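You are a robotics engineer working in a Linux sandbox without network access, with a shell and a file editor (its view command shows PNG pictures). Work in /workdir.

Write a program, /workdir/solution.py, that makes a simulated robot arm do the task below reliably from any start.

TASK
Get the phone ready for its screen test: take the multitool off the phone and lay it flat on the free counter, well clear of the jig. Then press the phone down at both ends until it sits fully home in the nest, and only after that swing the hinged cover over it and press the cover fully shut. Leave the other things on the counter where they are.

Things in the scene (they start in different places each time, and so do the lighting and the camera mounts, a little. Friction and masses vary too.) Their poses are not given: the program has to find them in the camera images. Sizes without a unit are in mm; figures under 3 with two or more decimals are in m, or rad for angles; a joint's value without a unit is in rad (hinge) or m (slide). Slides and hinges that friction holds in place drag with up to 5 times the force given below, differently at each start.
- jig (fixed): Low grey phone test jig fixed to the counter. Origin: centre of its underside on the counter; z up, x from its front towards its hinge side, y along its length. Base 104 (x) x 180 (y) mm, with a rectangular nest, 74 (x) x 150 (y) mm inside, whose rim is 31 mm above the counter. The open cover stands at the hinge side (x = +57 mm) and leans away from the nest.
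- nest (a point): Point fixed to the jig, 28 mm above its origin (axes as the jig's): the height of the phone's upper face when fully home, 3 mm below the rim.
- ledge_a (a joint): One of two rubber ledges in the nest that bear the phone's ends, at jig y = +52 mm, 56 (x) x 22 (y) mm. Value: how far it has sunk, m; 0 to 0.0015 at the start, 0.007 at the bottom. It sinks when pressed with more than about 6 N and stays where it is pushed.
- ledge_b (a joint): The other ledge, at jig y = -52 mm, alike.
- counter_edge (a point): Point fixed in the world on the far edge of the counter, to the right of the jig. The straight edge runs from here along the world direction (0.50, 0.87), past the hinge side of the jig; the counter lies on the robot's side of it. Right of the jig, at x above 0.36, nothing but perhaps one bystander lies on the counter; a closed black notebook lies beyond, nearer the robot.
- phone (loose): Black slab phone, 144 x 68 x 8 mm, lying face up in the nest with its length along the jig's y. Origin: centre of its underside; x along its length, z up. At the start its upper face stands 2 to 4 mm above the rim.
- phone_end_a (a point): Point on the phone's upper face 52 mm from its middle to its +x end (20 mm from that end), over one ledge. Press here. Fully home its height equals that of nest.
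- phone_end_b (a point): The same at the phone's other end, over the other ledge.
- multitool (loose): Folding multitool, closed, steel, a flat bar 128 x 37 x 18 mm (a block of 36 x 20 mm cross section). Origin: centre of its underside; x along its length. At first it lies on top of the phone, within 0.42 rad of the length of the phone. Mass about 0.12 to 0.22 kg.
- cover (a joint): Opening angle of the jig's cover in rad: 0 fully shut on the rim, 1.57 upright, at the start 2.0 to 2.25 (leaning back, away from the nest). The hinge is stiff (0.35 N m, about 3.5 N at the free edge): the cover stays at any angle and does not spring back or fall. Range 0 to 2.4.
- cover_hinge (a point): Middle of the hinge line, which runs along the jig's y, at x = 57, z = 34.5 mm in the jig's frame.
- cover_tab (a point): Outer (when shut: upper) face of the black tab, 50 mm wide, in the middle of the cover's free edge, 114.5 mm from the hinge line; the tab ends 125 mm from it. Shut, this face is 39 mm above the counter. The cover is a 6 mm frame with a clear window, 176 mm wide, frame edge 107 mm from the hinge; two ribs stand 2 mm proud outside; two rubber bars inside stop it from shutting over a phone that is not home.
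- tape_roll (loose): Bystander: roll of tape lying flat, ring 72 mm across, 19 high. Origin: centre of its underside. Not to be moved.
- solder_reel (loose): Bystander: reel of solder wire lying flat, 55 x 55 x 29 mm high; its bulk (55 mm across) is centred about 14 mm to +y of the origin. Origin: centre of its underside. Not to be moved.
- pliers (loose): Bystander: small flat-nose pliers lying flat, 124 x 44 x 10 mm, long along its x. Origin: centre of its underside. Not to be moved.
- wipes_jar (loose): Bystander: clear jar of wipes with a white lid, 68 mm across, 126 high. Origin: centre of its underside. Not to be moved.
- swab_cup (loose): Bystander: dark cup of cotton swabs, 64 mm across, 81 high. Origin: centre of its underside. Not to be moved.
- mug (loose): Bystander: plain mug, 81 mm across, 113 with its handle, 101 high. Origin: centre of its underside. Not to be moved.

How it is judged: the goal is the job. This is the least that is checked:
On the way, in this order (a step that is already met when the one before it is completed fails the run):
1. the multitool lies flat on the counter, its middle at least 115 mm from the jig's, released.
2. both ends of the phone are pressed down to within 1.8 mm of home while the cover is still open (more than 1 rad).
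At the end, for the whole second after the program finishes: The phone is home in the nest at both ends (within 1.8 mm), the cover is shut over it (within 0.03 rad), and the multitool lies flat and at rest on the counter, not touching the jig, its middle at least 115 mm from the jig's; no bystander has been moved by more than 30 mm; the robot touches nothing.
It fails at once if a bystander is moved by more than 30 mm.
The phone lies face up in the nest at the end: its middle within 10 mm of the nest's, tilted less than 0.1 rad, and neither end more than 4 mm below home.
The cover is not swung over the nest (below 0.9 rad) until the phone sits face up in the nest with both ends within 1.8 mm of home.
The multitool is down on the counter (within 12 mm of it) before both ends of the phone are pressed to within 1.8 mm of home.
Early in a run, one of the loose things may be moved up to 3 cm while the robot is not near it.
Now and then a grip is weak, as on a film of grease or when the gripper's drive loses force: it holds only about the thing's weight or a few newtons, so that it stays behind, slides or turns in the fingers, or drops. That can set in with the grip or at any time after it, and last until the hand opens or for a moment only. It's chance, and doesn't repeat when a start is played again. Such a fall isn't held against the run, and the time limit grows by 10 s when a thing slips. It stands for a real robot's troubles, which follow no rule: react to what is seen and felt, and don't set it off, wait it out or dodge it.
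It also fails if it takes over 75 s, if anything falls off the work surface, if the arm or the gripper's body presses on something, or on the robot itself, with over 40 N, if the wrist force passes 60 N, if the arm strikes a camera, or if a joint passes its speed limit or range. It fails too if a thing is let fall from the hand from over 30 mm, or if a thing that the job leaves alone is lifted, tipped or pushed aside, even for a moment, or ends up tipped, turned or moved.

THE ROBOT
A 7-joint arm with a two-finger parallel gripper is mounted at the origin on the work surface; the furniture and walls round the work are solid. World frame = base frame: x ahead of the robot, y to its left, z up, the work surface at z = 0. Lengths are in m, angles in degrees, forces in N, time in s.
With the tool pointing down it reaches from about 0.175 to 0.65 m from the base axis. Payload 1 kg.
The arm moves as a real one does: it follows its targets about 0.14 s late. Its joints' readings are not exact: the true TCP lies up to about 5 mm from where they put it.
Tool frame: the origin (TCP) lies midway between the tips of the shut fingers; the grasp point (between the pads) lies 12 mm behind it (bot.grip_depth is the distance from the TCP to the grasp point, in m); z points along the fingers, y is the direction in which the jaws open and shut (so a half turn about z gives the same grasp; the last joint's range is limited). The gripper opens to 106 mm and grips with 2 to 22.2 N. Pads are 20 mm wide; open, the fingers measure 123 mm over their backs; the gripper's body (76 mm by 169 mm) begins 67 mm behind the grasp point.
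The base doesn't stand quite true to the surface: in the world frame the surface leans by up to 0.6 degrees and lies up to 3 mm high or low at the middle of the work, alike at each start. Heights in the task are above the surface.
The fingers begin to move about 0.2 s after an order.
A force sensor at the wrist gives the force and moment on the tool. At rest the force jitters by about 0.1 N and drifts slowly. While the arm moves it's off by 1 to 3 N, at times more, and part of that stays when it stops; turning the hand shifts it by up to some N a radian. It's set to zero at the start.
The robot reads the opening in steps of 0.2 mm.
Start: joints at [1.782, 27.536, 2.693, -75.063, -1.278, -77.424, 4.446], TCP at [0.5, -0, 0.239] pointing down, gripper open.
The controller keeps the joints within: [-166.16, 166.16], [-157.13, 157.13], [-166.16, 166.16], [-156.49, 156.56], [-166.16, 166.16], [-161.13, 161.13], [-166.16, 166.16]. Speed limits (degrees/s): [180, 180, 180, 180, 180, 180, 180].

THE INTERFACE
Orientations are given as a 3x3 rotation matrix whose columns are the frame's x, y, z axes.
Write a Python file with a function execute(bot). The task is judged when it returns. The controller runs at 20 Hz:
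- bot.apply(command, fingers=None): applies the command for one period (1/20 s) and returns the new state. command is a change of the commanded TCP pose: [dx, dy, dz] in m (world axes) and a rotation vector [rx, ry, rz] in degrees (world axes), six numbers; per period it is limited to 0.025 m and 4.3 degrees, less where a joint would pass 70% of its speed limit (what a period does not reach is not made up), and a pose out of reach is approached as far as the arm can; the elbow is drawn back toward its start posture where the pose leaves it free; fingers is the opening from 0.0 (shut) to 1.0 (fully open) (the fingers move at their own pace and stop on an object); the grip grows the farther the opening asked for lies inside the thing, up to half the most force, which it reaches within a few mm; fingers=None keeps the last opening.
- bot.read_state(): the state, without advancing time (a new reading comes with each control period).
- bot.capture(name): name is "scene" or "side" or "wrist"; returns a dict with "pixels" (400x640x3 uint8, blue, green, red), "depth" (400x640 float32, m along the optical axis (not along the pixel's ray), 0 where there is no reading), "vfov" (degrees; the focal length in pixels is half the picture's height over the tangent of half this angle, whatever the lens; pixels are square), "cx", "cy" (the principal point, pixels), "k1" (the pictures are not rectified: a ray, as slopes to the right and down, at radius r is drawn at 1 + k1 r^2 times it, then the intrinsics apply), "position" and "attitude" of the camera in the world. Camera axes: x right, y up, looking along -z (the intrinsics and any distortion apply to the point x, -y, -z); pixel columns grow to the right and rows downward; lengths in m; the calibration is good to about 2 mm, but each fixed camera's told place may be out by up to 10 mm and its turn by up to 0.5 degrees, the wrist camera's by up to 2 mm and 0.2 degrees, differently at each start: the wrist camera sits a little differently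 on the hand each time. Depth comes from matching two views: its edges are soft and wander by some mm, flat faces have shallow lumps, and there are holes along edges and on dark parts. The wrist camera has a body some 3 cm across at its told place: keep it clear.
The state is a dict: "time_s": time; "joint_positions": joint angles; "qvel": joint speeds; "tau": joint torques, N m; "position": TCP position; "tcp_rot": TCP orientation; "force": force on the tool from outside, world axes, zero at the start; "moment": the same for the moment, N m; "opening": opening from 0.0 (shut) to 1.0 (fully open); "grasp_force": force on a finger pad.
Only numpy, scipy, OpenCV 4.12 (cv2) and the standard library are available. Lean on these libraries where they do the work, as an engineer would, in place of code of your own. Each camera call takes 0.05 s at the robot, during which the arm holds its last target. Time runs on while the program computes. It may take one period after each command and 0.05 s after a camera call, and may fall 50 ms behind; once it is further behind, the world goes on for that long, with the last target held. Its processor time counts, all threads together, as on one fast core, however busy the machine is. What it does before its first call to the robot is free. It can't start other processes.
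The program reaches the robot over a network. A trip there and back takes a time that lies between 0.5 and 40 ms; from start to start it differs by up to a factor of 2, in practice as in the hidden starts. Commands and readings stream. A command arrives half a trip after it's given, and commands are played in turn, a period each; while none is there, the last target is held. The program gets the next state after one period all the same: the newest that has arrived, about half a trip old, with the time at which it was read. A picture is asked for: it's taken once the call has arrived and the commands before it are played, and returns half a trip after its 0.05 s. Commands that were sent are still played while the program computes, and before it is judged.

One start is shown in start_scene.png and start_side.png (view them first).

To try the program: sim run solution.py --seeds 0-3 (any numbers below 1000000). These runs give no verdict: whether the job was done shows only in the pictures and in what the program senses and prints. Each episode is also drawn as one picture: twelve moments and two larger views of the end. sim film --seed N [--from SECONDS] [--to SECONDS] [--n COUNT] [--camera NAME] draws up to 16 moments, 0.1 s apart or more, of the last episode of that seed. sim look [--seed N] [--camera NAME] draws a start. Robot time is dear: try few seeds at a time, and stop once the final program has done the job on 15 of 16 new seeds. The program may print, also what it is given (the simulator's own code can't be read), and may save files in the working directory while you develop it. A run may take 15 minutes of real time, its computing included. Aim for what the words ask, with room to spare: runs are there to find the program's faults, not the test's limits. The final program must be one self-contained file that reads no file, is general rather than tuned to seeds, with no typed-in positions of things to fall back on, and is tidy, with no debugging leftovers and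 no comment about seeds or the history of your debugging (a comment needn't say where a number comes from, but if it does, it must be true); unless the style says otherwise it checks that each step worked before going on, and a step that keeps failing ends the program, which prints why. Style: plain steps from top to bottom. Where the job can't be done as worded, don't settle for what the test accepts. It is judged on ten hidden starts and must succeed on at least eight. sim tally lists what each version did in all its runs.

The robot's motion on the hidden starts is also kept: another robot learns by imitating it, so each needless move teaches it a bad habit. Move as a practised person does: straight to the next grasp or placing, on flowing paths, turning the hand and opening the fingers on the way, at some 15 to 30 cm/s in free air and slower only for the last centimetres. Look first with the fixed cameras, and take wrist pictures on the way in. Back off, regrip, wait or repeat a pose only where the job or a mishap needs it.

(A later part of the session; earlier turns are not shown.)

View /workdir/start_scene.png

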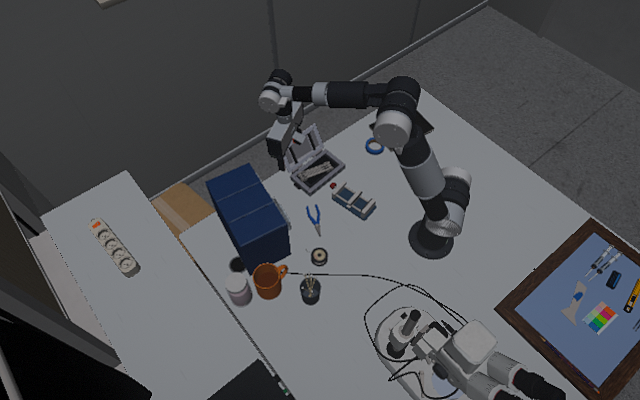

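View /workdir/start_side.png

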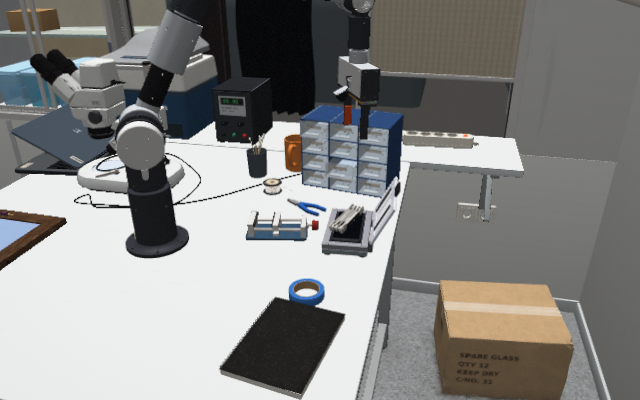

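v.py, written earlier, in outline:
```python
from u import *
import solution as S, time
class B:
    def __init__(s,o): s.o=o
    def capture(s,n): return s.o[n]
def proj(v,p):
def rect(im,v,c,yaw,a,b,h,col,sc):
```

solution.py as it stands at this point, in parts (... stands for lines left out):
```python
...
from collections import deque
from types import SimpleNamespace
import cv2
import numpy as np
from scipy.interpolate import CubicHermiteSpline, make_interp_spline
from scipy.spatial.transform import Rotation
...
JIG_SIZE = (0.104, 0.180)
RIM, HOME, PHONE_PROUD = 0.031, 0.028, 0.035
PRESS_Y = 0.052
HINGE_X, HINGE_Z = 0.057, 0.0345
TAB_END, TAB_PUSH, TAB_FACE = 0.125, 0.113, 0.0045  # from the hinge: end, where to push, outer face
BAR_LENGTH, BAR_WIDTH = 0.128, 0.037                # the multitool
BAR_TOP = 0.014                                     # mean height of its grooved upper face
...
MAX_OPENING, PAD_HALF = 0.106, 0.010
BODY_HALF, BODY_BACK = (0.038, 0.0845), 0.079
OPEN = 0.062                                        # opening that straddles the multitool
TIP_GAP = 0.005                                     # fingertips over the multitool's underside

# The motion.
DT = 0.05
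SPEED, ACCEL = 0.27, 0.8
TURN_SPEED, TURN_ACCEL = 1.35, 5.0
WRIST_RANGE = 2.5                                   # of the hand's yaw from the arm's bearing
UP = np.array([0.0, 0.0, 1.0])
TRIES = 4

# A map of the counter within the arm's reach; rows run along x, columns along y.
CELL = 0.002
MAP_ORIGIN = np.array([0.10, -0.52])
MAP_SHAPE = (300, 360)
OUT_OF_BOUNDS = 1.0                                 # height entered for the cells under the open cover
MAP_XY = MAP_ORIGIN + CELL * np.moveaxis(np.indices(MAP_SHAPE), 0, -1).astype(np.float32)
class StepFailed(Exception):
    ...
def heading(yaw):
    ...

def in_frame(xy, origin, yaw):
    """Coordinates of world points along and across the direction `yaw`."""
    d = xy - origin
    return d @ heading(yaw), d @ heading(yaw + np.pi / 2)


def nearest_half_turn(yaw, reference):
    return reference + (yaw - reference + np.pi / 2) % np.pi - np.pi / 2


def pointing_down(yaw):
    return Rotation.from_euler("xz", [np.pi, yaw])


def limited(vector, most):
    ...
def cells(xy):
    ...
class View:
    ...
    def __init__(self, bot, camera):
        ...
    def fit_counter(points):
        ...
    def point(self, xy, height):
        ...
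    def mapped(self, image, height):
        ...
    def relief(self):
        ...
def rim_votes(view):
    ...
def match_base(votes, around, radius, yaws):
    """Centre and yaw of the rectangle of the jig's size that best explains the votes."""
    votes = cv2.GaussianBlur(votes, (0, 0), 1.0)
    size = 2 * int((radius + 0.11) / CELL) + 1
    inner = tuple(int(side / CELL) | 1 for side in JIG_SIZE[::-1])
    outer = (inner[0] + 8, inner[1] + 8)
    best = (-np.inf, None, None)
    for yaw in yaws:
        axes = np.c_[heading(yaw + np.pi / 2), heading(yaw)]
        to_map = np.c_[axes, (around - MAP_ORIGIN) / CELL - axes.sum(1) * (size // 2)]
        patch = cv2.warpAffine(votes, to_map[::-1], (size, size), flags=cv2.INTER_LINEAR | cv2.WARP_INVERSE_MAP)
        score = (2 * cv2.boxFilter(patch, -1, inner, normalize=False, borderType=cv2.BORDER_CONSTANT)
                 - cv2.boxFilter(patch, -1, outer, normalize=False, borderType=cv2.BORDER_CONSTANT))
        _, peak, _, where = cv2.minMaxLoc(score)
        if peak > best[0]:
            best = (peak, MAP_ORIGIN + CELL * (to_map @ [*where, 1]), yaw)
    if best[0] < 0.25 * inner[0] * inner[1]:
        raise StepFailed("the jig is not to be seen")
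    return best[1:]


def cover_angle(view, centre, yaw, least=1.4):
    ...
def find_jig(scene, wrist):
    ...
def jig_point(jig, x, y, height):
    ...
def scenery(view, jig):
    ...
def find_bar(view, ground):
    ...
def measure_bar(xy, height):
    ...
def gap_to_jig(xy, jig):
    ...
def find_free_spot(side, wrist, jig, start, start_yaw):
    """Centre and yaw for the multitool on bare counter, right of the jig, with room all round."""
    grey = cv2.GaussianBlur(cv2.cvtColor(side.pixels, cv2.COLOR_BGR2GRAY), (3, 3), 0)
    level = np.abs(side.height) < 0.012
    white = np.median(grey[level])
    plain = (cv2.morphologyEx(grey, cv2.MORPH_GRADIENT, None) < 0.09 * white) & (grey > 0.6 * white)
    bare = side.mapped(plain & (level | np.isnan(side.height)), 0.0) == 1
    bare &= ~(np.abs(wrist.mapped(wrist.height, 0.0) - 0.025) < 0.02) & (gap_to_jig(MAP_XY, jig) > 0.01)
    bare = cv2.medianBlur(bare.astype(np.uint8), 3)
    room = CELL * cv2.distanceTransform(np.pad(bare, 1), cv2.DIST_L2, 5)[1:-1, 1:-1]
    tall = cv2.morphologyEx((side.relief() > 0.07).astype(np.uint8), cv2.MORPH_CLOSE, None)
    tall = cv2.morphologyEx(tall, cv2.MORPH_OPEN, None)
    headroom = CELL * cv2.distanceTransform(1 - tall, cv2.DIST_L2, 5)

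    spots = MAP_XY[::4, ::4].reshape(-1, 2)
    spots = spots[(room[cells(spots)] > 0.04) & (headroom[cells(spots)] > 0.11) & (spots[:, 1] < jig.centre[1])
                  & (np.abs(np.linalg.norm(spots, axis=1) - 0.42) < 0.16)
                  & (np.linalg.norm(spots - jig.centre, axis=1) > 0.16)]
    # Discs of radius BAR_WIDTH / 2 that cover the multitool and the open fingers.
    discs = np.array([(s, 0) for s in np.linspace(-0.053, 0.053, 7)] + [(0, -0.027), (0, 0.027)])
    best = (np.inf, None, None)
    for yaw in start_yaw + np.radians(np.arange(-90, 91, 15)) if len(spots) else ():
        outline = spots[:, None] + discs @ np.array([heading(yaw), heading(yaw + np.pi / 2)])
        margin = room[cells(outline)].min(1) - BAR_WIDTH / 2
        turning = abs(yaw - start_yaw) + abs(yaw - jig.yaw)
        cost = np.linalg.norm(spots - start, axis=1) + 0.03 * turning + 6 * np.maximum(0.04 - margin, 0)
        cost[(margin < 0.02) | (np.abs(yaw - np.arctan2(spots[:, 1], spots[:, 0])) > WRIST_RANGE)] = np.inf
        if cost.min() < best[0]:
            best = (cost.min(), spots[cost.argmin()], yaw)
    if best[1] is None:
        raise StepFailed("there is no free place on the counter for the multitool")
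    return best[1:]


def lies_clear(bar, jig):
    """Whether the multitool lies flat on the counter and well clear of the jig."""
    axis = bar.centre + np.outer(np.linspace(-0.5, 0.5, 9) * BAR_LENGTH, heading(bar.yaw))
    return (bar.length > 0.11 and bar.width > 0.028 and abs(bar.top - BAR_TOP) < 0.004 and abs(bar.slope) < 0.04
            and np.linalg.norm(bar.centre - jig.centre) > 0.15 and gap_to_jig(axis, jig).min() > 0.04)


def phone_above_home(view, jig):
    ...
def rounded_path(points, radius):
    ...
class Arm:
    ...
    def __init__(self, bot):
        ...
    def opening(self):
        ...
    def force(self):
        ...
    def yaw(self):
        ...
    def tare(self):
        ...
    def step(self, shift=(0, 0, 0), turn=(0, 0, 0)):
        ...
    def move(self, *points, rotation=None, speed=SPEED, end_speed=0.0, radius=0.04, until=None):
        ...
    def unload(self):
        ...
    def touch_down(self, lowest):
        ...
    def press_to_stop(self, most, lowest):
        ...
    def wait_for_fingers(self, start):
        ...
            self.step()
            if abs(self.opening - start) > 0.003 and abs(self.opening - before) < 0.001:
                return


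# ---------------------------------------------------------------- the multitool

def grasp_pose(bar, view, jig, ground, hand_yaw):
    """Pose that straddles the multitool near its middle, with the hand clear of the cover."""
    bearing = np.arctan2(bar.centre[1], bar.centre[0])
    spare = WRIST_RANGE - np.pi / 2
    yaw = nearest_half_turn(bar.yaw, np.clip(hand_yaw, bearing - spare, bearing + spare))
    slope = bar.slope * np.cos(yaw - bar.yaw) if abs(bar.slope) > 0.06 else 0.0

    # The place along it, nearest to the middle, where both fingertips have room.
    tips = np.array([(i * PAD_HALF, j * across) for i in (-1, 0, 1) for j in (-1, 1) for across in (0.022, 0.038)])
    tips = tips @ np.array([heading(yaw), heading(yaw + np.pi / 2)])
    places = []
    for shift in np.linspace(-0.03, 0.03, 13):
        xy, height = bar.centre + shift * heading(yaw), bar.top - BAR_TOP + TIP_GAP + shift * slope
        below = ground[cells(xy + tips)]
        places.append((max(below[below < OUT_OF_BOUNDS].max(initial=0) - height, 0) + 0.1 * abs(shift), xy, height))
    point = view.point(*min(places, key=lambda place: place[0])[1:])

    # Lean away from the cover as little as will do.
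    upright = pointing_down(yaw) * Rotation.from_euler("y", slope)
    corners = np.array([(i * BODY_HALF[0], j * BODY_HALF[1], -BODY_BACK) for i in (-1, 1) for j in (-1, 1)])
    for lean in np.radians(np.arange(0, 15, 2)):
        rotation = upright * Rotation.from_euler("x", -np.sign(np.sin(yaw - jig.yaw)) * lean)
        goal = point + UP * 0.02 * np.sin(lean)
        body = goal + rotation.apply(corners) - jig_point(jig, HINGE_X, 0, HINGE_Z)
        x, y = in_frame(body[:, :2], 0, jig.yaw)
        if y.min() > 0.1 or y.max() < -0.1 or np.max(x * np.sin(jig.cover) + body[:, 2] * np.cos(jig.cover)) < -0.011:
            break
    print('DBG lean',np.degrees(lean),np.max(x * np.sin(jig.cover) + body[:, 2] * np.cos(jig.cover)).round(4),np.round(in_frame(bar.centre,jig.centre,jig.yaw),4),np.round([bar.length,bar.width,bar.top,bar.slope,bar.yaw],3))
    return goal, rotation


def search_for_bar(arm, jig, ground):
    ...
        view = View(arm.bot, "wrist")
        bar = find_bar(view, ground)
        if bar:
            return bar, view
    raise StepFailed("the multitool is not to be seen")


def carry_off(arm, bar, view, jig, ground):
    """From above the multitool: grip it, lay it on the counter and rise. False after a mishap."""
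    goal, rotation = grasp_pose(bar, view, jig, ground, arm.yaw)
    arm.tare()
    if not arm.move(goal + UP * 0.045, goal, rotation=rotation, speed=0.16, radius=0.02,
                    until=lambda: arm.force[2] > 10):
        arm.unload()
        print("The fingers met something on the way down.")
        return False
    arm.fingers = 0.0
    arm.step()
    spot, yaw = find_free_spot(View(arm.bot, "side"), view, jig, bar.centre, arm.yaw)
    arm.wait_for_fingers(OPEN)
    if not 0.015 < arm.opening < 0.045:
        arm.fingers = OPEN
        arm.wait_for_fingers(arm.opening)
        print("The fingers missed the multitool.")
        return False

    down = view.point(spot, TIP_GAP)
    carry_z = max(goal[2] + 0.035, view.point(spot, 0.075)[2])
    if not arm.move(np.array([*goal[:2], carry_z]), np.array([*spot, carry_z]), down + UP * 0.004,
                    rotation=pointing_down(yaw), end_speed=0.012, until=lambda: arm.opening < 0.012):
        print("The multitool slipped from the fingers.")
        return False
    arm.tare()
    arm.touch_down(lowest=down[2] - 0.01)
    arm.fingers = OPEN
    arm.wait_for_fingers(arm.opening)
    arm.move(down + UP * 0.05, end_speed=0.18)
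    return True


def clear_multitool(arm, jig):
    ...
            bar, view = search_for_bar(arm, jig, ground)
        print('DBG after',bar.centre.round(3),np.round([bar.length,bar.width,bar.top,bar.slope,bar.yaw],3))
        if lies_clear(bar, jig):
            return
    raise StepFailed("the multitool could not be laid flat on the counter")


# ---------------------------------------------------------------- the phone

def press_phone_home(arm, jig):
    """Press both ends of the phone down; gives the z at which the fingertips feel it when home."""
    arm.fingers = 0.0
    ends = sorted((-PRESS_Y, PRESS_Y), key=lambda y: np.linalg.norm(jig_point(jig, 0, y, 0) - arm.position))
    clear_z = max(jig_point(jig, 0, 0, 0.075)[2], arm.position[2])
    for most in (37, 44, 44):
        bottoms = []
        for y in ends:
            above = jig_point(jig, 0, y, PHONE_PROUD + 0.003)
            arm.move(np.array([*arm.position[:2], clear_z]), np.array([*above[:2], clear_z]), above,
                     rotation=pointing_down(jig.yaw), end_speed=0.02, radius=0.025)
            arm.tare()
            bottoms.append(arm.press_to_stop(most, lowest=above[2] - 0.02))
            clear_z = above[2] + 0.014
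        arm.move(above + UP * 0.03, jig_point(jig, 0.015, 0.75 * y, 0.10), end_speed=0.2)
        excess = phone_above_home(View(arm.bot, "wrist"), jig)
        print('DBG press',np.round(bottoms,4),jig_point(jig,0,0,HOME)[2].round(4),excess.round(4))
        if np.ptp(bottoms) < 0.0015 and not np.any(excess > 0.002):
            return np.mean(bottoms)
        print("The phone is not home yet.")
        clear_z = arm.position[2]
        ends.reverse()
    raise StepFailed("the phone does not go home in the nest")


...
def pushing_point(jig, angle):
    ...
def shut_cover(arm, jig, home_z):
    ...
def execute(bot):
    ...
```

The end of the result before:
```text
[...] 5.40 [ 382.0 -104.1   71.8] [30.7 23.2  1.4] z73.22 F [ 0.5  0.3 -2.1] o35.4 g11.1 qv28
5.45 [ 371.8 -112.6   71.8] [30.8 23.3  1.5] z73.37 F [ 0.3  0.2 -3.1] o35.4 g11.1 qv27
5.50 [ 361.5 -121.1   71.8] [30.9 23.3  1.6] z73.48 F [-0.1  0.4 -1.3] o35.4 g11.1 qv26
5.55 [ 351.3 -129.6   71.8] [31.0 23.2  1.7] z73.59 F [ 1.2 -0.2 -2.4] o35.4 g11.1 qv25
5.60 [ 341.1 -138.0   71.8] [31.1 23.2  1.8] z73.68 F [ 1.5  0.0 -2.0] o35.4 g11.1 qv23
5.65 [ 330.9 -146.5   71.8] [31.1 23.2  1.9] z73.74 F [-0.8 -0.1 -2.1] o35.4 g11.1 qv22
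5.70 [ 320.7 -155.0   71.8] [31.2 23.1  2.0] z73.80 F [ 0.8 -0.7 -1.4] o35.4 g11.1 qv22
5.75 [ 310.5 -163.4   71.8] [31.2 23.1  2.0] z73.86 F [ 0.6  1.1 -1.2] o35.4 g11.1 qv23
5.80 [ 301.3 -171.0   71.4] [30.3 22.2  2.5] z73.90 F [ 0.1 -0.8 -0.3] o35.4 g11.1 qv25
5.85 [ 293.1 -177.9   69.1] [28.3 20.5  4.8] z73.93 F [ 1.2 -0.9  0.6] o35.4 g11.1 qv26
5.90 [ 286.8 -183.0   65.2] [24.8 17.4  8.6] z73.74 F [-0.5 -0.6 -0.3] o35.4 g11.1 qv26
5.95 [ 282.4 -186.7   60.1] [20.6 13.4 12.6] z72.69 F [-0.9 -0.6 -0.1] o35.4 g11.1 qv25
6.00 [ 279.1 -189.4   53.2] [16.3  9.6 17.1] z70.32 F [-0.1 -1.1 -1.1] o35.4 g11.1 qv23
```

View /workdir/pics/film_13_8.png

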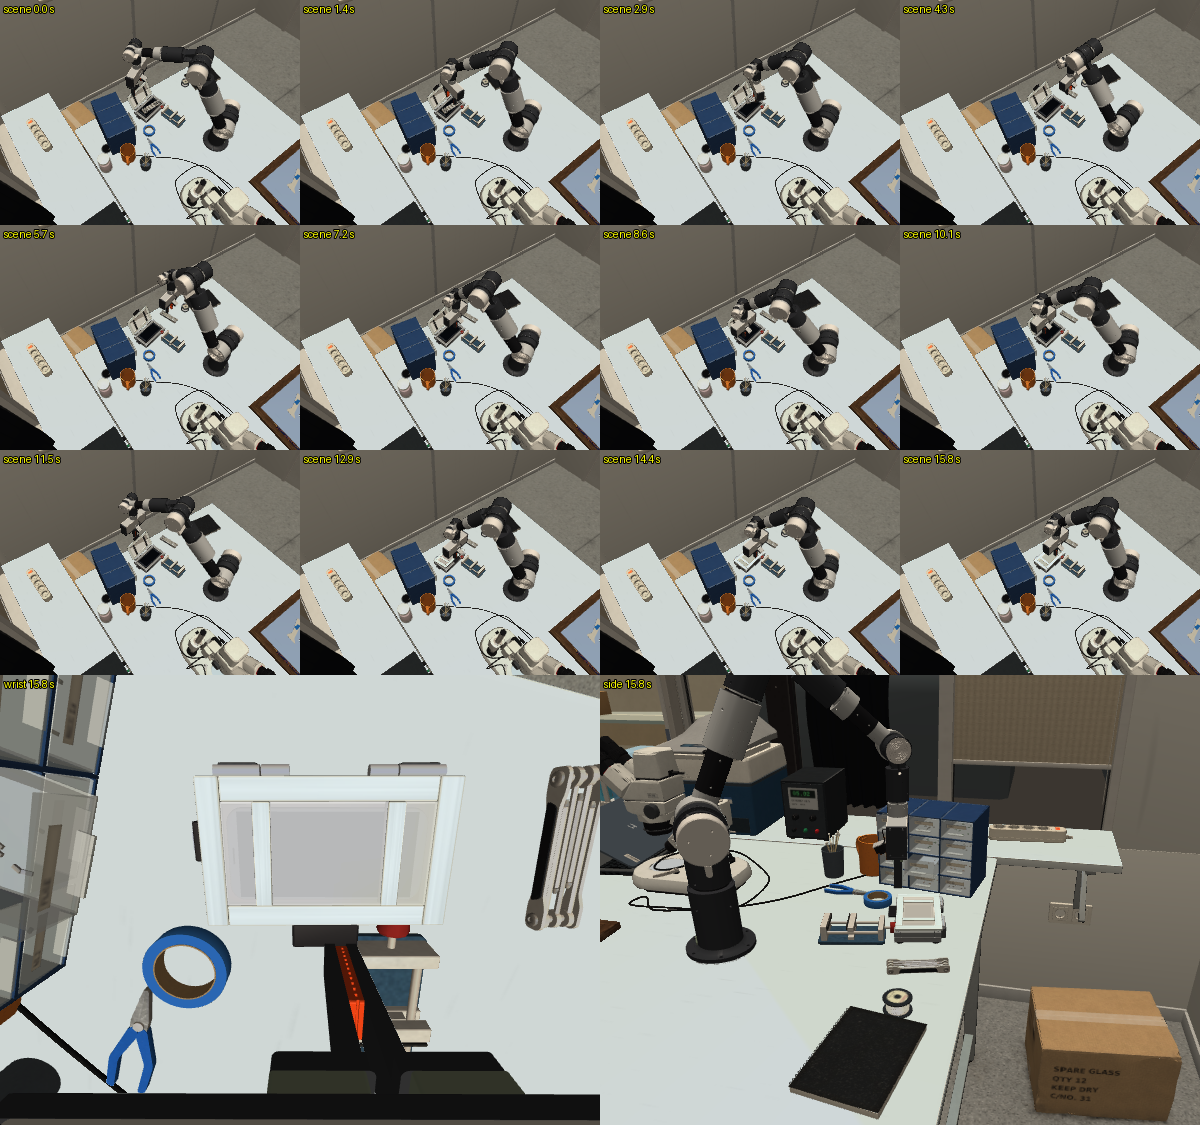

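```bash
cd /workdir; cat > cl.py <<'E'
from v import *
from scipy.spatial import cKDTree
ps=[]
for k in '28748 05842 27784 16181'.split():
    log,pics=pickle.load(open('d/r%s.pkl'%k,'rb'))
    for i in (1,-1):
        P,ok=cloud(pics[i][2]); w=S.View(B({'wrist':pics[i][2]}),'wrist')
        p=P[ok&w.smooth&(P[...,2]>.06)&(P[...,2]<.23)&(P[...,0]>.42)&(P[...,1]>0.07)][::5]
        ps.append(p[cKDTree(p).query(p,8)[0][:,-1]<.008])
p=np.vstack(ps); print(p.min(0),p.max(0))
for c in ((.445,-.03),(.465,-.03),(.475,-.03),(.475,-.05)):
  r=[]
  for yaw in np.radians([-55,-45,-35,-25,-15,-5]):
    R=S.pointing_down(yaw).as_matrix(); out=[]
    for x,y,z in ((0,.052,.029),(.155,0,.115)):
        t=np.array([*(np.array(c)+x*S.heading(yaw)+y*S.heading(yaw+np.pi/2)),z]); q=(p-t)@R
        out.append('%3.0f/%3.0f'%(1e3*np.linalg.norm(np.maximum(abs(q-[0,0,-.13])-[.038,.0845,.051],0),axis=1).min(),1e3*(np.linalg.norm(q-[.079,-.021,-.148],axis=1).min()-.02)))
    r.append(' '.join(out))
  print(c,' | '.join(r))
E
python3 cl.py
```

```text
[0.42011778 0.0700001  0.06000035] [0.6403267  0.26178737 0.21143179]
(0.445, -0.03)   8/109 148/265 |   0/ 90 124/236 |   0/ 73  98/205 |   0/ 57  74/172 |   0/ 39  52/139 |  11/ 21  29/105
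(0.465, -0.03)   9/104 147/265 |   2/ 86 123/237 |   0/ 67  98/208 |   0/ 51  73/177 |   0/ 37  49/146 |   0/ 27  27/115
(0.475, -0.03)   2/103 147/265 |   6/ 85 123/238 |   0/ 66  98/210 |   0/ 48  73/180 |   0/ 33  49/150 |   0/ 22  26/120
(0.475, -0.05)  18/123 167/285 |  20/105 143/258 |   3/ 86 118/229 |   0/ 68  93/199 |   0/ 53  69/167 |   0/ 41  46/135
```

```bash
cd /workdir; sed -i 's/for i in (1,-1)/for i in (1,)/' cl.py; cat >> cl.py <<'E'
for z in np.arange(.06,.22,.02):
    q=p[(p[:,2]>z)&(p[:,2]<z+.02)]; print('%.2f'%z,[ '%.3f'%q[(q[:,0]>x)&(q[:,0]<x+.03),1].min(initial=1) for x in np.arange(.42,.64,.03)])
E
python3 cl.py
```

```text
[0.42011778 0.07000015 0.06000969] [0.63974063 0.26178737 0.21143179]
(0.445, -0.03)  27/109 148/265 |  27/ 90 124/236 |  26/ 73  98/205 |  28/ 57  74/172 |  28/ 46  52/139 |  31/ 40  29/105
(0.465, -0.03)  11/104 147/265 |  15/ 86 123/237 |  13/ 67  98/208 |  10/ 51  73/177 |  21/ 37  49/146 |  19/ 27  27/115
(0.475, -0.03)   5/103 147/265 |   8/ 85 123/238 |   8/ 66  98/210 |   5/ 48  73/180 |  14/ 33  49/150 |  15/ 22  26/120
(0.475, -0.05)  19/123 167/285 |  22/105 143/258 |  24/ 86 118/229 |  20/ 68  93/199 |  22/ 53  69/167 |  35/ 41  46/135
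0.06 ['0.184', '0.133', '0.093', '0.098', '1.000', '0.073', '1.000', '1.000']
0.08 ['1.000', '0.137', '0.146', '1.000', '1.000', '1.000', '1.000', '1.000']
0.10 ['1.000', '1.000', '0.131', '0.120', '0.086', '0.071', '1.000', '1.000']
0.12 ['1.000', '1.000', '0.133', '0.118', '0.083', '0.070', '1.000', '1.000']
0.14 ['0.191', '0.158', '0.164', '1.000', '1.000', '1.000', '1.000', '1.000']
0.16 ['0.167', '0.154', '0.132', '0.118', '0.082', '0.070', '1.000', '1.000']
0.18 ['0.210', '0.153', '0.159', '0.128', '1.000', '0.071', '1.000', '1.000']
0.20 ['0.193', '0.168', '0.142', '0.117', '0.091', '0.070', '0.070', '0.072']
```

```bash
cd /workdir; cat > hook.txt <<'E'

def HOOK(w,c,f):
    if not w.log: w.p0=None; w.n=0; w.d=[0.002,0.012,0.03,0.05,0.08,0.12][int(abs(w.pics[0][2]['position'][0])*1e7)%6]; print('DBG inject at',w.d); return c,f
    s=w.log[-1][2]
    if w.p0 is None and f==0 and s['grasp_force']>5: w.p0=w.cmd.copy()
    if w.p0 is not None and np.linalg.norm((w.cmd-w.p0)[:2])>w.d and w.n<3: w.n+=1; return c,0.42
    return c,f
E
./go 4-9 hook.txt
```

```text
seed 4: ran (7.01 s, 0.06 s of it while the program computed)
  peaks (forces smoothed over 0.04 s; joint_speed as a share of its limit): {'wrist_N': 4.39, 'joint_speed': 0.44}
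  printed:
    DBG jig [ 0.4619 -0.0963] -48.0 2.104
    DBG lean 0.0 -0.016 [ 0.0012 -0.0012] [ 0.127  0.035  0.046 -0.004  0.712]
    DBG inject at 0.12
    DBG lean 0.0 -0.0153 [0.0022 0.0023] [ 0.122  0.034  0.047 -0.001  0.703]
    The multitool slipped from the fingers.
    DBG after [ 0.286 -0.153] [0.122 0.033 0.013 0.009 3.118]
    DBG lean 0.0 -0.0625 [-0.0758 -0.1689] [0.122 0.033 0.013 0.009 3.118]
    DBG lean 0.0 -0.062 [-0.075  -0.1689] [1.220e-01 3.300e-02 1.300e-02 1.000e-03 3.108e+00]
    Stopped: there is no free place on the counter for the multitool
    LOG 61839 t=5.7
seed 5: ran (18.54 s, 0.06 s of it while the program computed)
  peaks (forces smoothed over 0.04 s; joint_speed as a share of its limit): {'wrist_N': 30.45, 'joint_speed': 0.41}
  printed:
    DBG jig [ 0.4574 -0.0602] -40.5 2.113
    DBG lean 0.0 -0.0231 [-0.0116  0.024 ] [ 0.126  0.034  0.046 -0.009  0.652]
    DBG inject at 0.002
    DBG lean 0.0 -0.0227 [-0.0106  0.0272] [ 0.121  0.033  0.047 -0.006  0.664]
    The multitool slipped from the fingers.
    DBG after [ 0.458 -0.048] [ 0.121  0.036  0.047 -0.007  0.526]
    DBG lean 0.0 -0.0183 [-0.0076  0.0094] [ 0.121  0.036  0.047 -0.007  0.526]
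    DBG lean 0.0 -0.018 [-0.0068  0.0103] [ 0.122  0.033  0.047 -0.001  0.543]
    DBG after [ 0.341 -0.204] [ 1.210e-01  3.400e-02  1.400e-02 -1.000e-03  2.371e+00]
    DBG press [0.0291 0.0294] 0.0266 [0.0005 0.0005]
    DBG cover -0.0008
    Done: the multitool is on the counter, the phone is home and the cover is shut.
    LOG 27784 t=17.2
seed 6: ran (19.5 s, 0.06 s of it while the program computed)
  peaks (forces smoothed over 0.04 s; joint_speed as a share of its limit): {'wrist_N': 30.94, 'joint_speed': 0.46}
  printed:
    DBG jig [ 0.4534 -0.1406] -8.0 2.058
    DBG lean 0.0 -0.0116 [-0.0043  0.0134] [ 0.124  0.036  0.048 -0.002  1.77 ]
    DBG inject at 0.002
    DBG lean 0.0 -0.011 [-0.0039  0.0137] [ 0.121  0.034  0.048 -0.019  1.78 ]
    The multitool slipped from the fingers.
    DBG after [ 0.431 -0.131] [ 0.12   0.034  0.047 -0.023  1.912]
    DBG lean 0.0 -0.0282 [-0.0239  0.0059] [ 0.12   0.034  0.047 -0.023  1.912]
    DBG lean 0.0 -0.0293 [-0.025  0.006] [ 0.119  0.032  0.047 -0.026  1.926]
    DBG after [ 0.249 -0.162] [ 0.123  0.033  0.014 -0.02   2.977]
    DBG press [0.0298 0.0291] 0.0312 [0.0004 0.0004]
    DBG cover -0.0012
    Done: the multitool is on the counter, the phone is home and the cover is shut.
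    LOG 42648 t=18.2
seed 7: ran (14.95 s, 0.06 s of it while the program computed)
  peaks (forces smoothed over 0.04 s; joint_speed as a share of its limit): {'wrist_N': 30.02, 'joint_speed': 0.48}
  printed:
    DBG jig [ 0.453  -0.0675] -28.5 2.198
    DBG lean 0.0 -0.0304 [-0.013  -0.0074] [0.125 0.035 0.047 0.001 0.79 ]
    DBG inject at 0.12
    DBG lean 0.0 -0.0285 [-0.0104 -0.0057] [0.124 0.034 0.047 0.008 0.793]
    The multitool slipped from the fingers.
    DBG after [ 0.318 -0.179] [0.124 0.034 0.013 0.006 3.015]
    DBG press [0.0294 0.0293] 0.0275 [0.0005 0.0004]
    DBG cover -0.001
    Done: the multitool is on the counter, the phone is home and the cover is shut.
    LOG 16181 t=13.6
seed 8: ran (14.39 s, 0.05 s of it while the program computed)
  peaks (forces smoothed over 0.04 s; joint_speed as a share of its limit): {'wrist_N': 29.07, 'joint_speed': 0.43}
  printed:
    DBG jig [ 0.4455 -0.0373] -18.0 2.033
    DBG lean 0.0 -0.0174 [-0.0116 -0.0004] [0.122 0.036 0.048 0.003 1.068]
    DBG inject at 0.03
    DBG lean 0.0 -0.0158 [-0.0103  0.001 ] [0.122 0.033 0.047 0.004 1.06 ]
    The multitool slipped from the fingers.
    DBG after [ 0.387 -0.214] [ 0.122  0.034  0.013 -0.009  0.104]
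    DBG press [0.0294 0.0291] 0.0304 [0.0004 0.0005]
    DBG cover -0.001
    Done: the multitool is on the counter, the phone is home and the cover is shut.
    LOG 28748 t=13.1
seed 9: ran (20.13 s, 0.05 s of it while the program computed)
  peaks (forces smoothed over 0.04 s; joint_speed as a share of its limit): {'wrist_N': 30.2, 'joint_speed': 0.58}
  printed:
    DBG jig [ 0.4634 -0.0656] -44.0 2.162
    DBG lean 0.0 -0.0198 [-0.0024  0.0052] [ 0.125  0.037  0.047 -0.01   0.598]
    DBG inject at 0.03
    DBG lean 0.0 -0.0184 [-0.0002  0.0096] [ 0.121  0.034  0.048 -0.004  0.596]
    The multitool slipped from the fingers.
    DBG after [ 0.326 -0.17 ] [ 0.121  0.033  0.013 -0.006  1.024]
    DBG lean 0.0 -0.0199 [-0.0264 -0.1701] [ 0.121  0.033  0.013 -0.006  1.024]
    DBG lean 0.0 -0.0196 [-0.0265 -0.1716] [ 0.123  0.034  0.013 -0.002  1.031]
    DBG after [ 0.167 -0.223] [0.122 0.034 0.014 0.005 1.308]
    DBG press [0.0293 0.0294] 0.0314 [0.0003 0.0003]
    DBG cover -0.0009
    Done: the multitool is on the counter, the phone is home and the cover is shut.
    LOG 05842 t=18.8
seed 4 drawn, picture: /workdir/pics/film_19_4.png
seed 5 drawn, picture: /workdir/pics/film_19_5.png
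seed 6 drawn, picture: /workdir/pics/film_19_6.png
seed 7 drawn, picture: /workdir/pics/film_19_7.png
seed 8 drawn, picture: /workdir/pics/film_19_8.png
seed 9 drawn, picture: /workdir/pics/film_19_9.png
6 run
```

```bash
cd /workdir; python3 - <<'E'
s=open('solution.py').read()
def rep(a,b):
    global s
    assert s.count(a)==1,a
    s=s.replace(a,b)
rep("WRIST_RANGE = 2.5 ","WRIST_RANGE = 2.2 ")
rep('''def nearest_half_turn(yaw, reference):
    return reference + (yaw - reference + np.pi / 2) % np.pi - np.pi / 2
''','''def hand_yaw(axis_yaw, xy, preferred):
    """Of the two yaws that lay the hand along an axis at `xy`, the nearer one within the wrist's range."""
    bearing, spare = np.arctan2(xy[1], xy[0]), WRIST_RANGE - np.pi / 2
    preferred = np.clip(preferred, bearing - spare, bearing + spare)
    return preferred + (axis_yaw - preferred + np.pi / 2) % np.pi - np.pi / 2
''')
rep('''def grasp_pose(bar, view, jig, ground, hand_yaw):''','''def grasp_pose(bar, view, jig, ground, preferred_yaw):''')
rep('''    bearing = np.arctan2(bar.centre[1], bar.centre[0])
    spare = WRIST_RANGE - np.pi / 2
    yaw = nearest_half_turn(bar.yaw, np.clip(hand_yaw, bearing - spare, bearing + spare))
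''','''    yaw = hand_yaw(bar.yaw, bar.centre, preferred_yaw)
''')
rep("(gap_to_jig(MAP_XY, jig) > 0.01)","(gap_to_jig(MAP_XY, jig) > 0.015)")
rep("> 0.15 and gap_to_jig(axis, jig).min() > 0.04)","> 0.14 and gap_to_jig(axis, jig).min() > 0.038)")
a=s.index("def carry_off"); b=s.index("# ---------------------------------------------------------------- the phone")
s=s[:a]+'''def reach_round(arm, goal, rotation):
    """Lower the open fingers to either side of the multitool. False if they land on something."""
    arm.tare()
    if arm.move(goal + UP * 0.045, goal, rotation=rotation, speed=0.16, radius=0.02, until=lambda: arm.force[2] > 10):
        return True
    arm.unload()
    print("The fingers met something on the way down.")
    return False


def grip(arm):
    """Wait for the closing fingers. False, with the fingers open again, if they do not hold the multitool."""
    arm.wait_for_fingers(OPEN)
    if 0.015 < arm.opening < 0.045:
        return True
    arm.fingers = OPEN
    arm.wait_for_fingers(arm.opening)
    print("The fingers missed the multitool.")
    return False


def lay_down(arm, view, spot):
    """Carry the multitool to the spot, set it down, let go and rise. False if it slips out on the way."""
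    down = view.point(spot.centre, TIP_GAP)
    carry_z = max(arm.position[2] + 0.035, view.point(spot.centre, CARRY_HEIGHT)[2])
    if not arm.move(np.r_[arm.position[:2], carry_z], np.r_[spot.centre, carry_z], down + UP * 0.004,
                    rotation=pointing_down(hand_yaw(spot.yaw, spot.centre, arm.yaw)), end_speed=0.012,
                    until=lambda: arm.opening < 0.012):
        print("The multitool slipped from the fingers.")
        return False
    arm.tare()
    arm.touch_down(lowest=down[2] - 0.01)
    arm.fingers = OPEN
    arm.wait_for_fingers(arm.opening)
    arm.move(down + UP * 0.05, end_speed=0.18)
    return True


def clear_multitool(arm, jig):
    """Move the multitool until a picture shows it flat on the counter and clear of the jig."""
    view, ground, spot = jig.view, scenery(jig.view, jig), None
    bar = find_bar(view, ground)
    if bar is None:
        bar, view = search_for_bar(arm, jig, ground)
    for attempt in range(TRIES):
        # Come in over it and take a nearer picture on the way.
        goal, rotation = grasp_pose(bar, view, jig, ground, (arm.yaw + jig.yaw) / 2)
        arm.fingers = OPEN
        arm.move(np.r_[goal[:2], max(goal[2] + 0.08, 0.11)], rotation=rotation, end_speed=0.13)
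        view = View(arm.bot, "wrist")
        bar = find_bar(view, ground)
        if attempt == 0:
            jig.view = view  # it gives truer heights
        if bar and lies_clear(bar, jig):
            return

        # Grip it, choosing its place while the fingers close, and lay it there.
        laid = False
        if bar and reach_round(arm, *grasp_pose(bar, view, jig, ground, arm.yaw)):
            arm.fingers = 0.0
            arm.step()
            spot = spot or find_free_spot(View(arm.bot, "side"), view, jig, bar.centre, arm.yaw)
            laid = grip(arm) and lay_down(arm, view, spot)

        # See where it lies now.
        bar = None
        if laid:
            view = View(arm.bot, "wrist")
            bar = find_bar(view, ground)
        if bar is None:
            bar, view = search_for_bar(arm, jig, ground)
        print('DBG after',bar.centre.round(3),np.round([bar.length,bar.width,bar.top,bar.slope,bar.yaw],3),spot)
        if lies_clear(bar, jig):
            return
    raise StepFailed("the multitool could not be laid flat on the counter")


'''+s[b:]
rep("    return best[1:]\n\n\ndef lies_clear","    return SimpleNamespace(centre=best[1], yaw=best[2])\n\n\ndef lies_clear") if "    return best[1:]\n\n\ndef lies_clear" in s else rep("    return best[1:]\ndef lies_clear","    return SimpleNamespace(centre=best[1], yaw=best[2])\n\n\ndef lies_clear")
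rep("TRIES = 4","CARRY_HEIGHT = 0.075\nTRIES = 4")
rep("jig_point(jig, 0, 0, 0.075)[2]","jig_point(jig, 0, 0, CARRY_HEIGHT)[2]")
open('solution.py','w').write(s)
E
sed -i 's/\[0.002,0.012,0.03,0.05,0.08,0.12\]/[0.004,0.007,0.012,0.005,0.008,0.015]/' hook.txt; ./go 4-9 hook.txt
```

```text
seed 4: ran (18.88 s, 0.06 s of it while the program computed)
  peaks (forces smoothed over 0.04 s; joint_speed as a share of its limit): {'wrist_N': 30.29, 'joint_speed': 0.44}
  printed:
    DBG jig [ 0.4619 -0.0963] -48.0 2.104
    DBG lean 0.0 -0.016 [ 0.0012 -0.0012] [ 0.127  0.035  0.046 -0.004  0.712]
    DBG inject at 0.015
    DBG lean 0.0 -0.0153 [0.0022 0.0023] [ 0.122  0.034  0.047 -0.001  0.703]
    The multitool slipped from the fingers.
    DBG after [ 0.414 -0.102] [0.104 0.033 0.046 0.028 0.594] namespace(centre=array([ 0.212     , -0.15199997]), yaw=0.17947848192273763)
    DBG lean 0.0 -0.0371 [-0.0276 -0.0395] [0.104 0.033 0.046 0.028 0.594]
    DBG lean 0.0 -0.0375 [-0.0279 -0.0383] [0.105 0.033 0.046 0.034 0.592]
    DBG after [ 0.205 -0.156] [0.123 0.034 0.014 0.004 0.179] namespace(centre=array([ 0.212     , -0.15199997]), yaw=0.17947848192273763)
    DBG press [0.0292 0.0295] 0.0259 [0.0006 0.0004]
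    DBG cover -0.0008
    Done: the multitool is on the counter, the phone is home and the cover is shut.
    LOG 61839 t=17.6
seed 5: ran (18.78 s, 0.06 s of it while the program computed)
  peaks (forces smoothed over 0.04 s; joint_speed as a share of its limit): {'wrist_N': 29.85, 'joint_speed': 0.41}
  printed:
    DBG jig [ 0.4574 -0.0602] -40.5 2.113
    DBG lean 0.0 -0.0231 [-0.0116  0.024 ] [ 0.126  0.034  0.046 -0.009  0.652]
    DBG inject at 0.004
    DBG lean 0.0 -0.0227 [-0.0106  0.0272] [ 0.121  0.033  0.047 -0.006  0.664]
    The multitool slipped from the fingers.
    DBG after [ 0.45  -0.049] [ 0.122  0.034  0.047 -0.008  0.401] namespace(centre=array([ 0.26800001, -0.19199999]), yaw=-0.12130865212879105)
    DBG lean 0.0 -0.0225 [-0.0128  0.0041] [ 0.122  0.034  0.047 -0.008  0.401]
    DBG lean 0.0 -0.023 [-0.0131  0.005 ] [ 0.123  0.033  0.047 -0.008  0.414]
    DBG after [ 0.269 -0.195] [ 1.220e-01  3.500e-02  1.400e-02 -3.000e-03  3.018e+00] namespace(centre=array([ 0.26800001, -0.19199999]), yaw=-0.12130865212879105)
    DBG press [0.0291 0.0294] 0.0266 [0.0004 0.0006]
    DBG cover -0.0008
    Done: the multitool is on the counter, the phone is home and the cover is shut.
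    LOG 27784 t=17.5
seed 6: ran (19.48 s, 0.05 s of it while the program computed)
  peaks (forces smoothed over 0.04 s; joint_speed as a share of its limit): {'wrist_N': 30.83, 'joint_speed': 0.47}
  printed:
    DBG jig [ 0.4534 -0.1406] -8.0 2.058
    DBG lean 0.0 -0.0116 [-0.0043  0.0134] [ 0.124  0.036  0.048 -0.002  1.77 ]
    DBG inject at 0.004
    DBG lean 0.0 -0.012 [-0.0051  0.0137] [ 0.122  0.035  0.048 -0.017  1.785]
    The multitool slipped from the fingers.
    DBG after [ 0.425 -0.146] [ 0.101  0.033  0.047 -0.041  2.09 ] namespace(centre=array([ 0.25200001, -0.15999999]), yaw=-0.048034154935484574)
    DBG lean 0.0 -0.0338 [-0.0279 -0.0091] [ 0.101  0.033  0.047 -0.041  2.09 ]
    DBG lean 0.0 -0.0419 [-0.0355 -0.0011] [ 0.121  0.034  0.048 -0.021  2.145]
    DBG after [ 0.251 -0.163] [ 0.121  0.033  0.014 -0.021  3.086] namespace(centre=array([ 0.25200001, -0.15999999]), yaw=-0.048034154935484574)
    DBG press [0.0299 0.0291] 0.0312 [0.0003 0.0004]
    DBG cover -0.0012
    Done: the multitool is on the counter, the phone is home and the cover is shut.
    LOG 42648 t=18.2
seed 7: ran (18.22 s, 0.05 s of it while the program computed)
  peaks (forces smoothed over 0.04 s; joint_speed as a share of its limit): {'wrist_N': 30.74, 'joint_speed': 0.48}
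  printed:
    DBG jig [ 0.453  -0.0675] -28.5 2.198
    DBG lean 0.0 -0.0304 [-0.013  -0.0074] [0.125 0.035 0.047 0.001 0.79 ]
    DBG inject at 0.015
    DBG lean 0.0 -0.0285 [-0.0104 -0.0042] [0.122 0.035 0.047 0.012 0.792]
    The multitool slipped from the fingers.
    DBG after [ 0.37  -0.108] [0.119 0.033 0.045 0.2   0.437] namespace(centre=array([ 0.26000001, -0.17599999]), yaw=-0.25558004112646004)
    DBG lean 0.0 -0.0689 [-0.0538 -0.0756] [0.119 0.033 0.045 0.2   0.437]
    DBG lean 0.0 -0.0699 [-0.055  -0.0754] [0.119 0.034 0.045 0.201 0.431]
    DBG after [ 0.247 -0.177] [ 1.230e-01  3.500e-02  1.400e-02 -2.000e-03  2.912e+00] namespace(centre=array([ 0.26000001, -0.17599999]), yaw=-0.25558004112646004)
    DBG press [0.0293 0.0293] 0.0275 [0.0005 0.0005]
    DBG cover -0.001
    Done: the multitool is on the counter, the phone is home and the cover is shut.
    LOG 16181 t=16.9
seed 8: ran (18.52 s, 0.05 s of it while the program computed)
  peaks (forces smoothed over 0.04 s; joint_speed as a share of its limit): {'wrist_N': 30.68, 'joint_speed': 0.43}
  printed:
    DBG jig [ 0.4455 -0.0373] -18.0 2.033
    DBG lean 0.0 -0.0174 [-0.0116 -0.0004] [0.122 0.036 0.048 0.003 1.068]
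    DBG inject at 0.012
    DBG lean 0.0 -0.0158 [-0.0103  0.001 ] [0.122 0.033 0.047 0.004 1.06 ]
    The multitool slipped from the fingers.
    DBG after [ 0.425 -0.089] [0.119 0.033 0.045 0.021 0.724] namespace(centre=array([ 0.38800002, -0.21599998]), yaw=0.012508401586911688)
    DBG lean 4.0 -0.0145 [-0.0034 -0.0555] [0.119 0.033 0.045 0.021 0.724]
    DBG lean 6.000000000000001 -0.0135 [ 0.002  -0.0453] [0.1   0.033 0.045 0.051 0.757]
    DBG after [ 0.38  -0.218] [ 1.220e-01  3.300e-02  1.400e-02 -2.000e-03  3.137e+00] namespace(centre=array([ 0.38800002, -0.21599998]), yaw=0.012508401586911688)
    DBG press [0.0293 0.0291] 0.0304 [0.0004 0.0004]
    DBG cover -0.0011
    Done: the multitool is on the counter, the phone is home and the cover is shut.
    LOG 28748 t=17.2
seed 9: ran (22.21 s, 0.06 s of it while the program computed)
  peaks (forces smoothed over 0.04 s; joint_speed as a share of its limit): {'wrist_N': 30.32, 'joint_speed': 0.41}
  printed:
    DBG jig [ 0.4634 -0.0656] -44.0 2.162
    DBG lean 0.0 -0.0198 [-0.0024  0.0052] [ 0.125  0.037  0.047 -0.01   0.598]
    DBG inject at 0.012
    DBG lean 0.0 -0.0187 [-0.0007  0.0084] [ 0.121  0.034  0.048 -0.004  0.59 ]
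    The multitool slipped from the fingers.
    DBG after [ 0.421 -0.085] [0.099 0.034 0.047 0.027 0.631] namespace(centre=array([ 0.22800001, -0.15199997]), yaw=-0.19570945008136142)
    DBG lean 0.0 -0.0329 [-0.0175 -0.0435] [0.099 0.034 0.047 0.027 0.631]
    DBG lean 0.0 -0.033 [-0.0173 -0.0411] [0.097 0.033 0.047 0.028 0.645]
    The multitool slipped from the fingers.
    DBG after [ 0.417 -0.11 ] [ 0.12   0.034  0.048 -0.004  0.282] namespace(centre=array([ 0.22800001, -0.15199997]), yaw=-0.19570945008136142)
    DBG lean 0.0 -0.0185 [-0.0021 -0.0643] [ 0.12   0.034  0.048 -0.004  0.282]
    DBG lean 0.0 -0.0133 [ 0.0038 -0.0533] [0.094 0.033 0.047 0.027 0.293]
    DBG after [ 0.216 -0.154] [ 0.12   0.034  0.014 -0.005  2.944] namespace(centre=array([ 0.22800001, -0.15199997]), yaw=-0.19570945008136142)
    DBG press [0.0294 0.0295] 0.0314 [0.0004 0.0003]
    DBG cover -0.0009
    Done: the multitool is on the counter, the phone is home and the cover is shut.
    LOG 05842 t=20.9
seed 4 drawn, picture: /workdir/pics/film_25_4.png
seed 5 drawn, picture: /workdir/pics/film_25_5.png
seed 6 drawn, picture: /workdir/pics/film_25_6.png
seed 7 drawn, picture: /workdir/pics/film_25_7.png
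seed 8 drawn, picture: /workdir/pics/film_25_8.png
seed 9 drawn, picture: /workdir/pics/film_25_9.png
6 run
```

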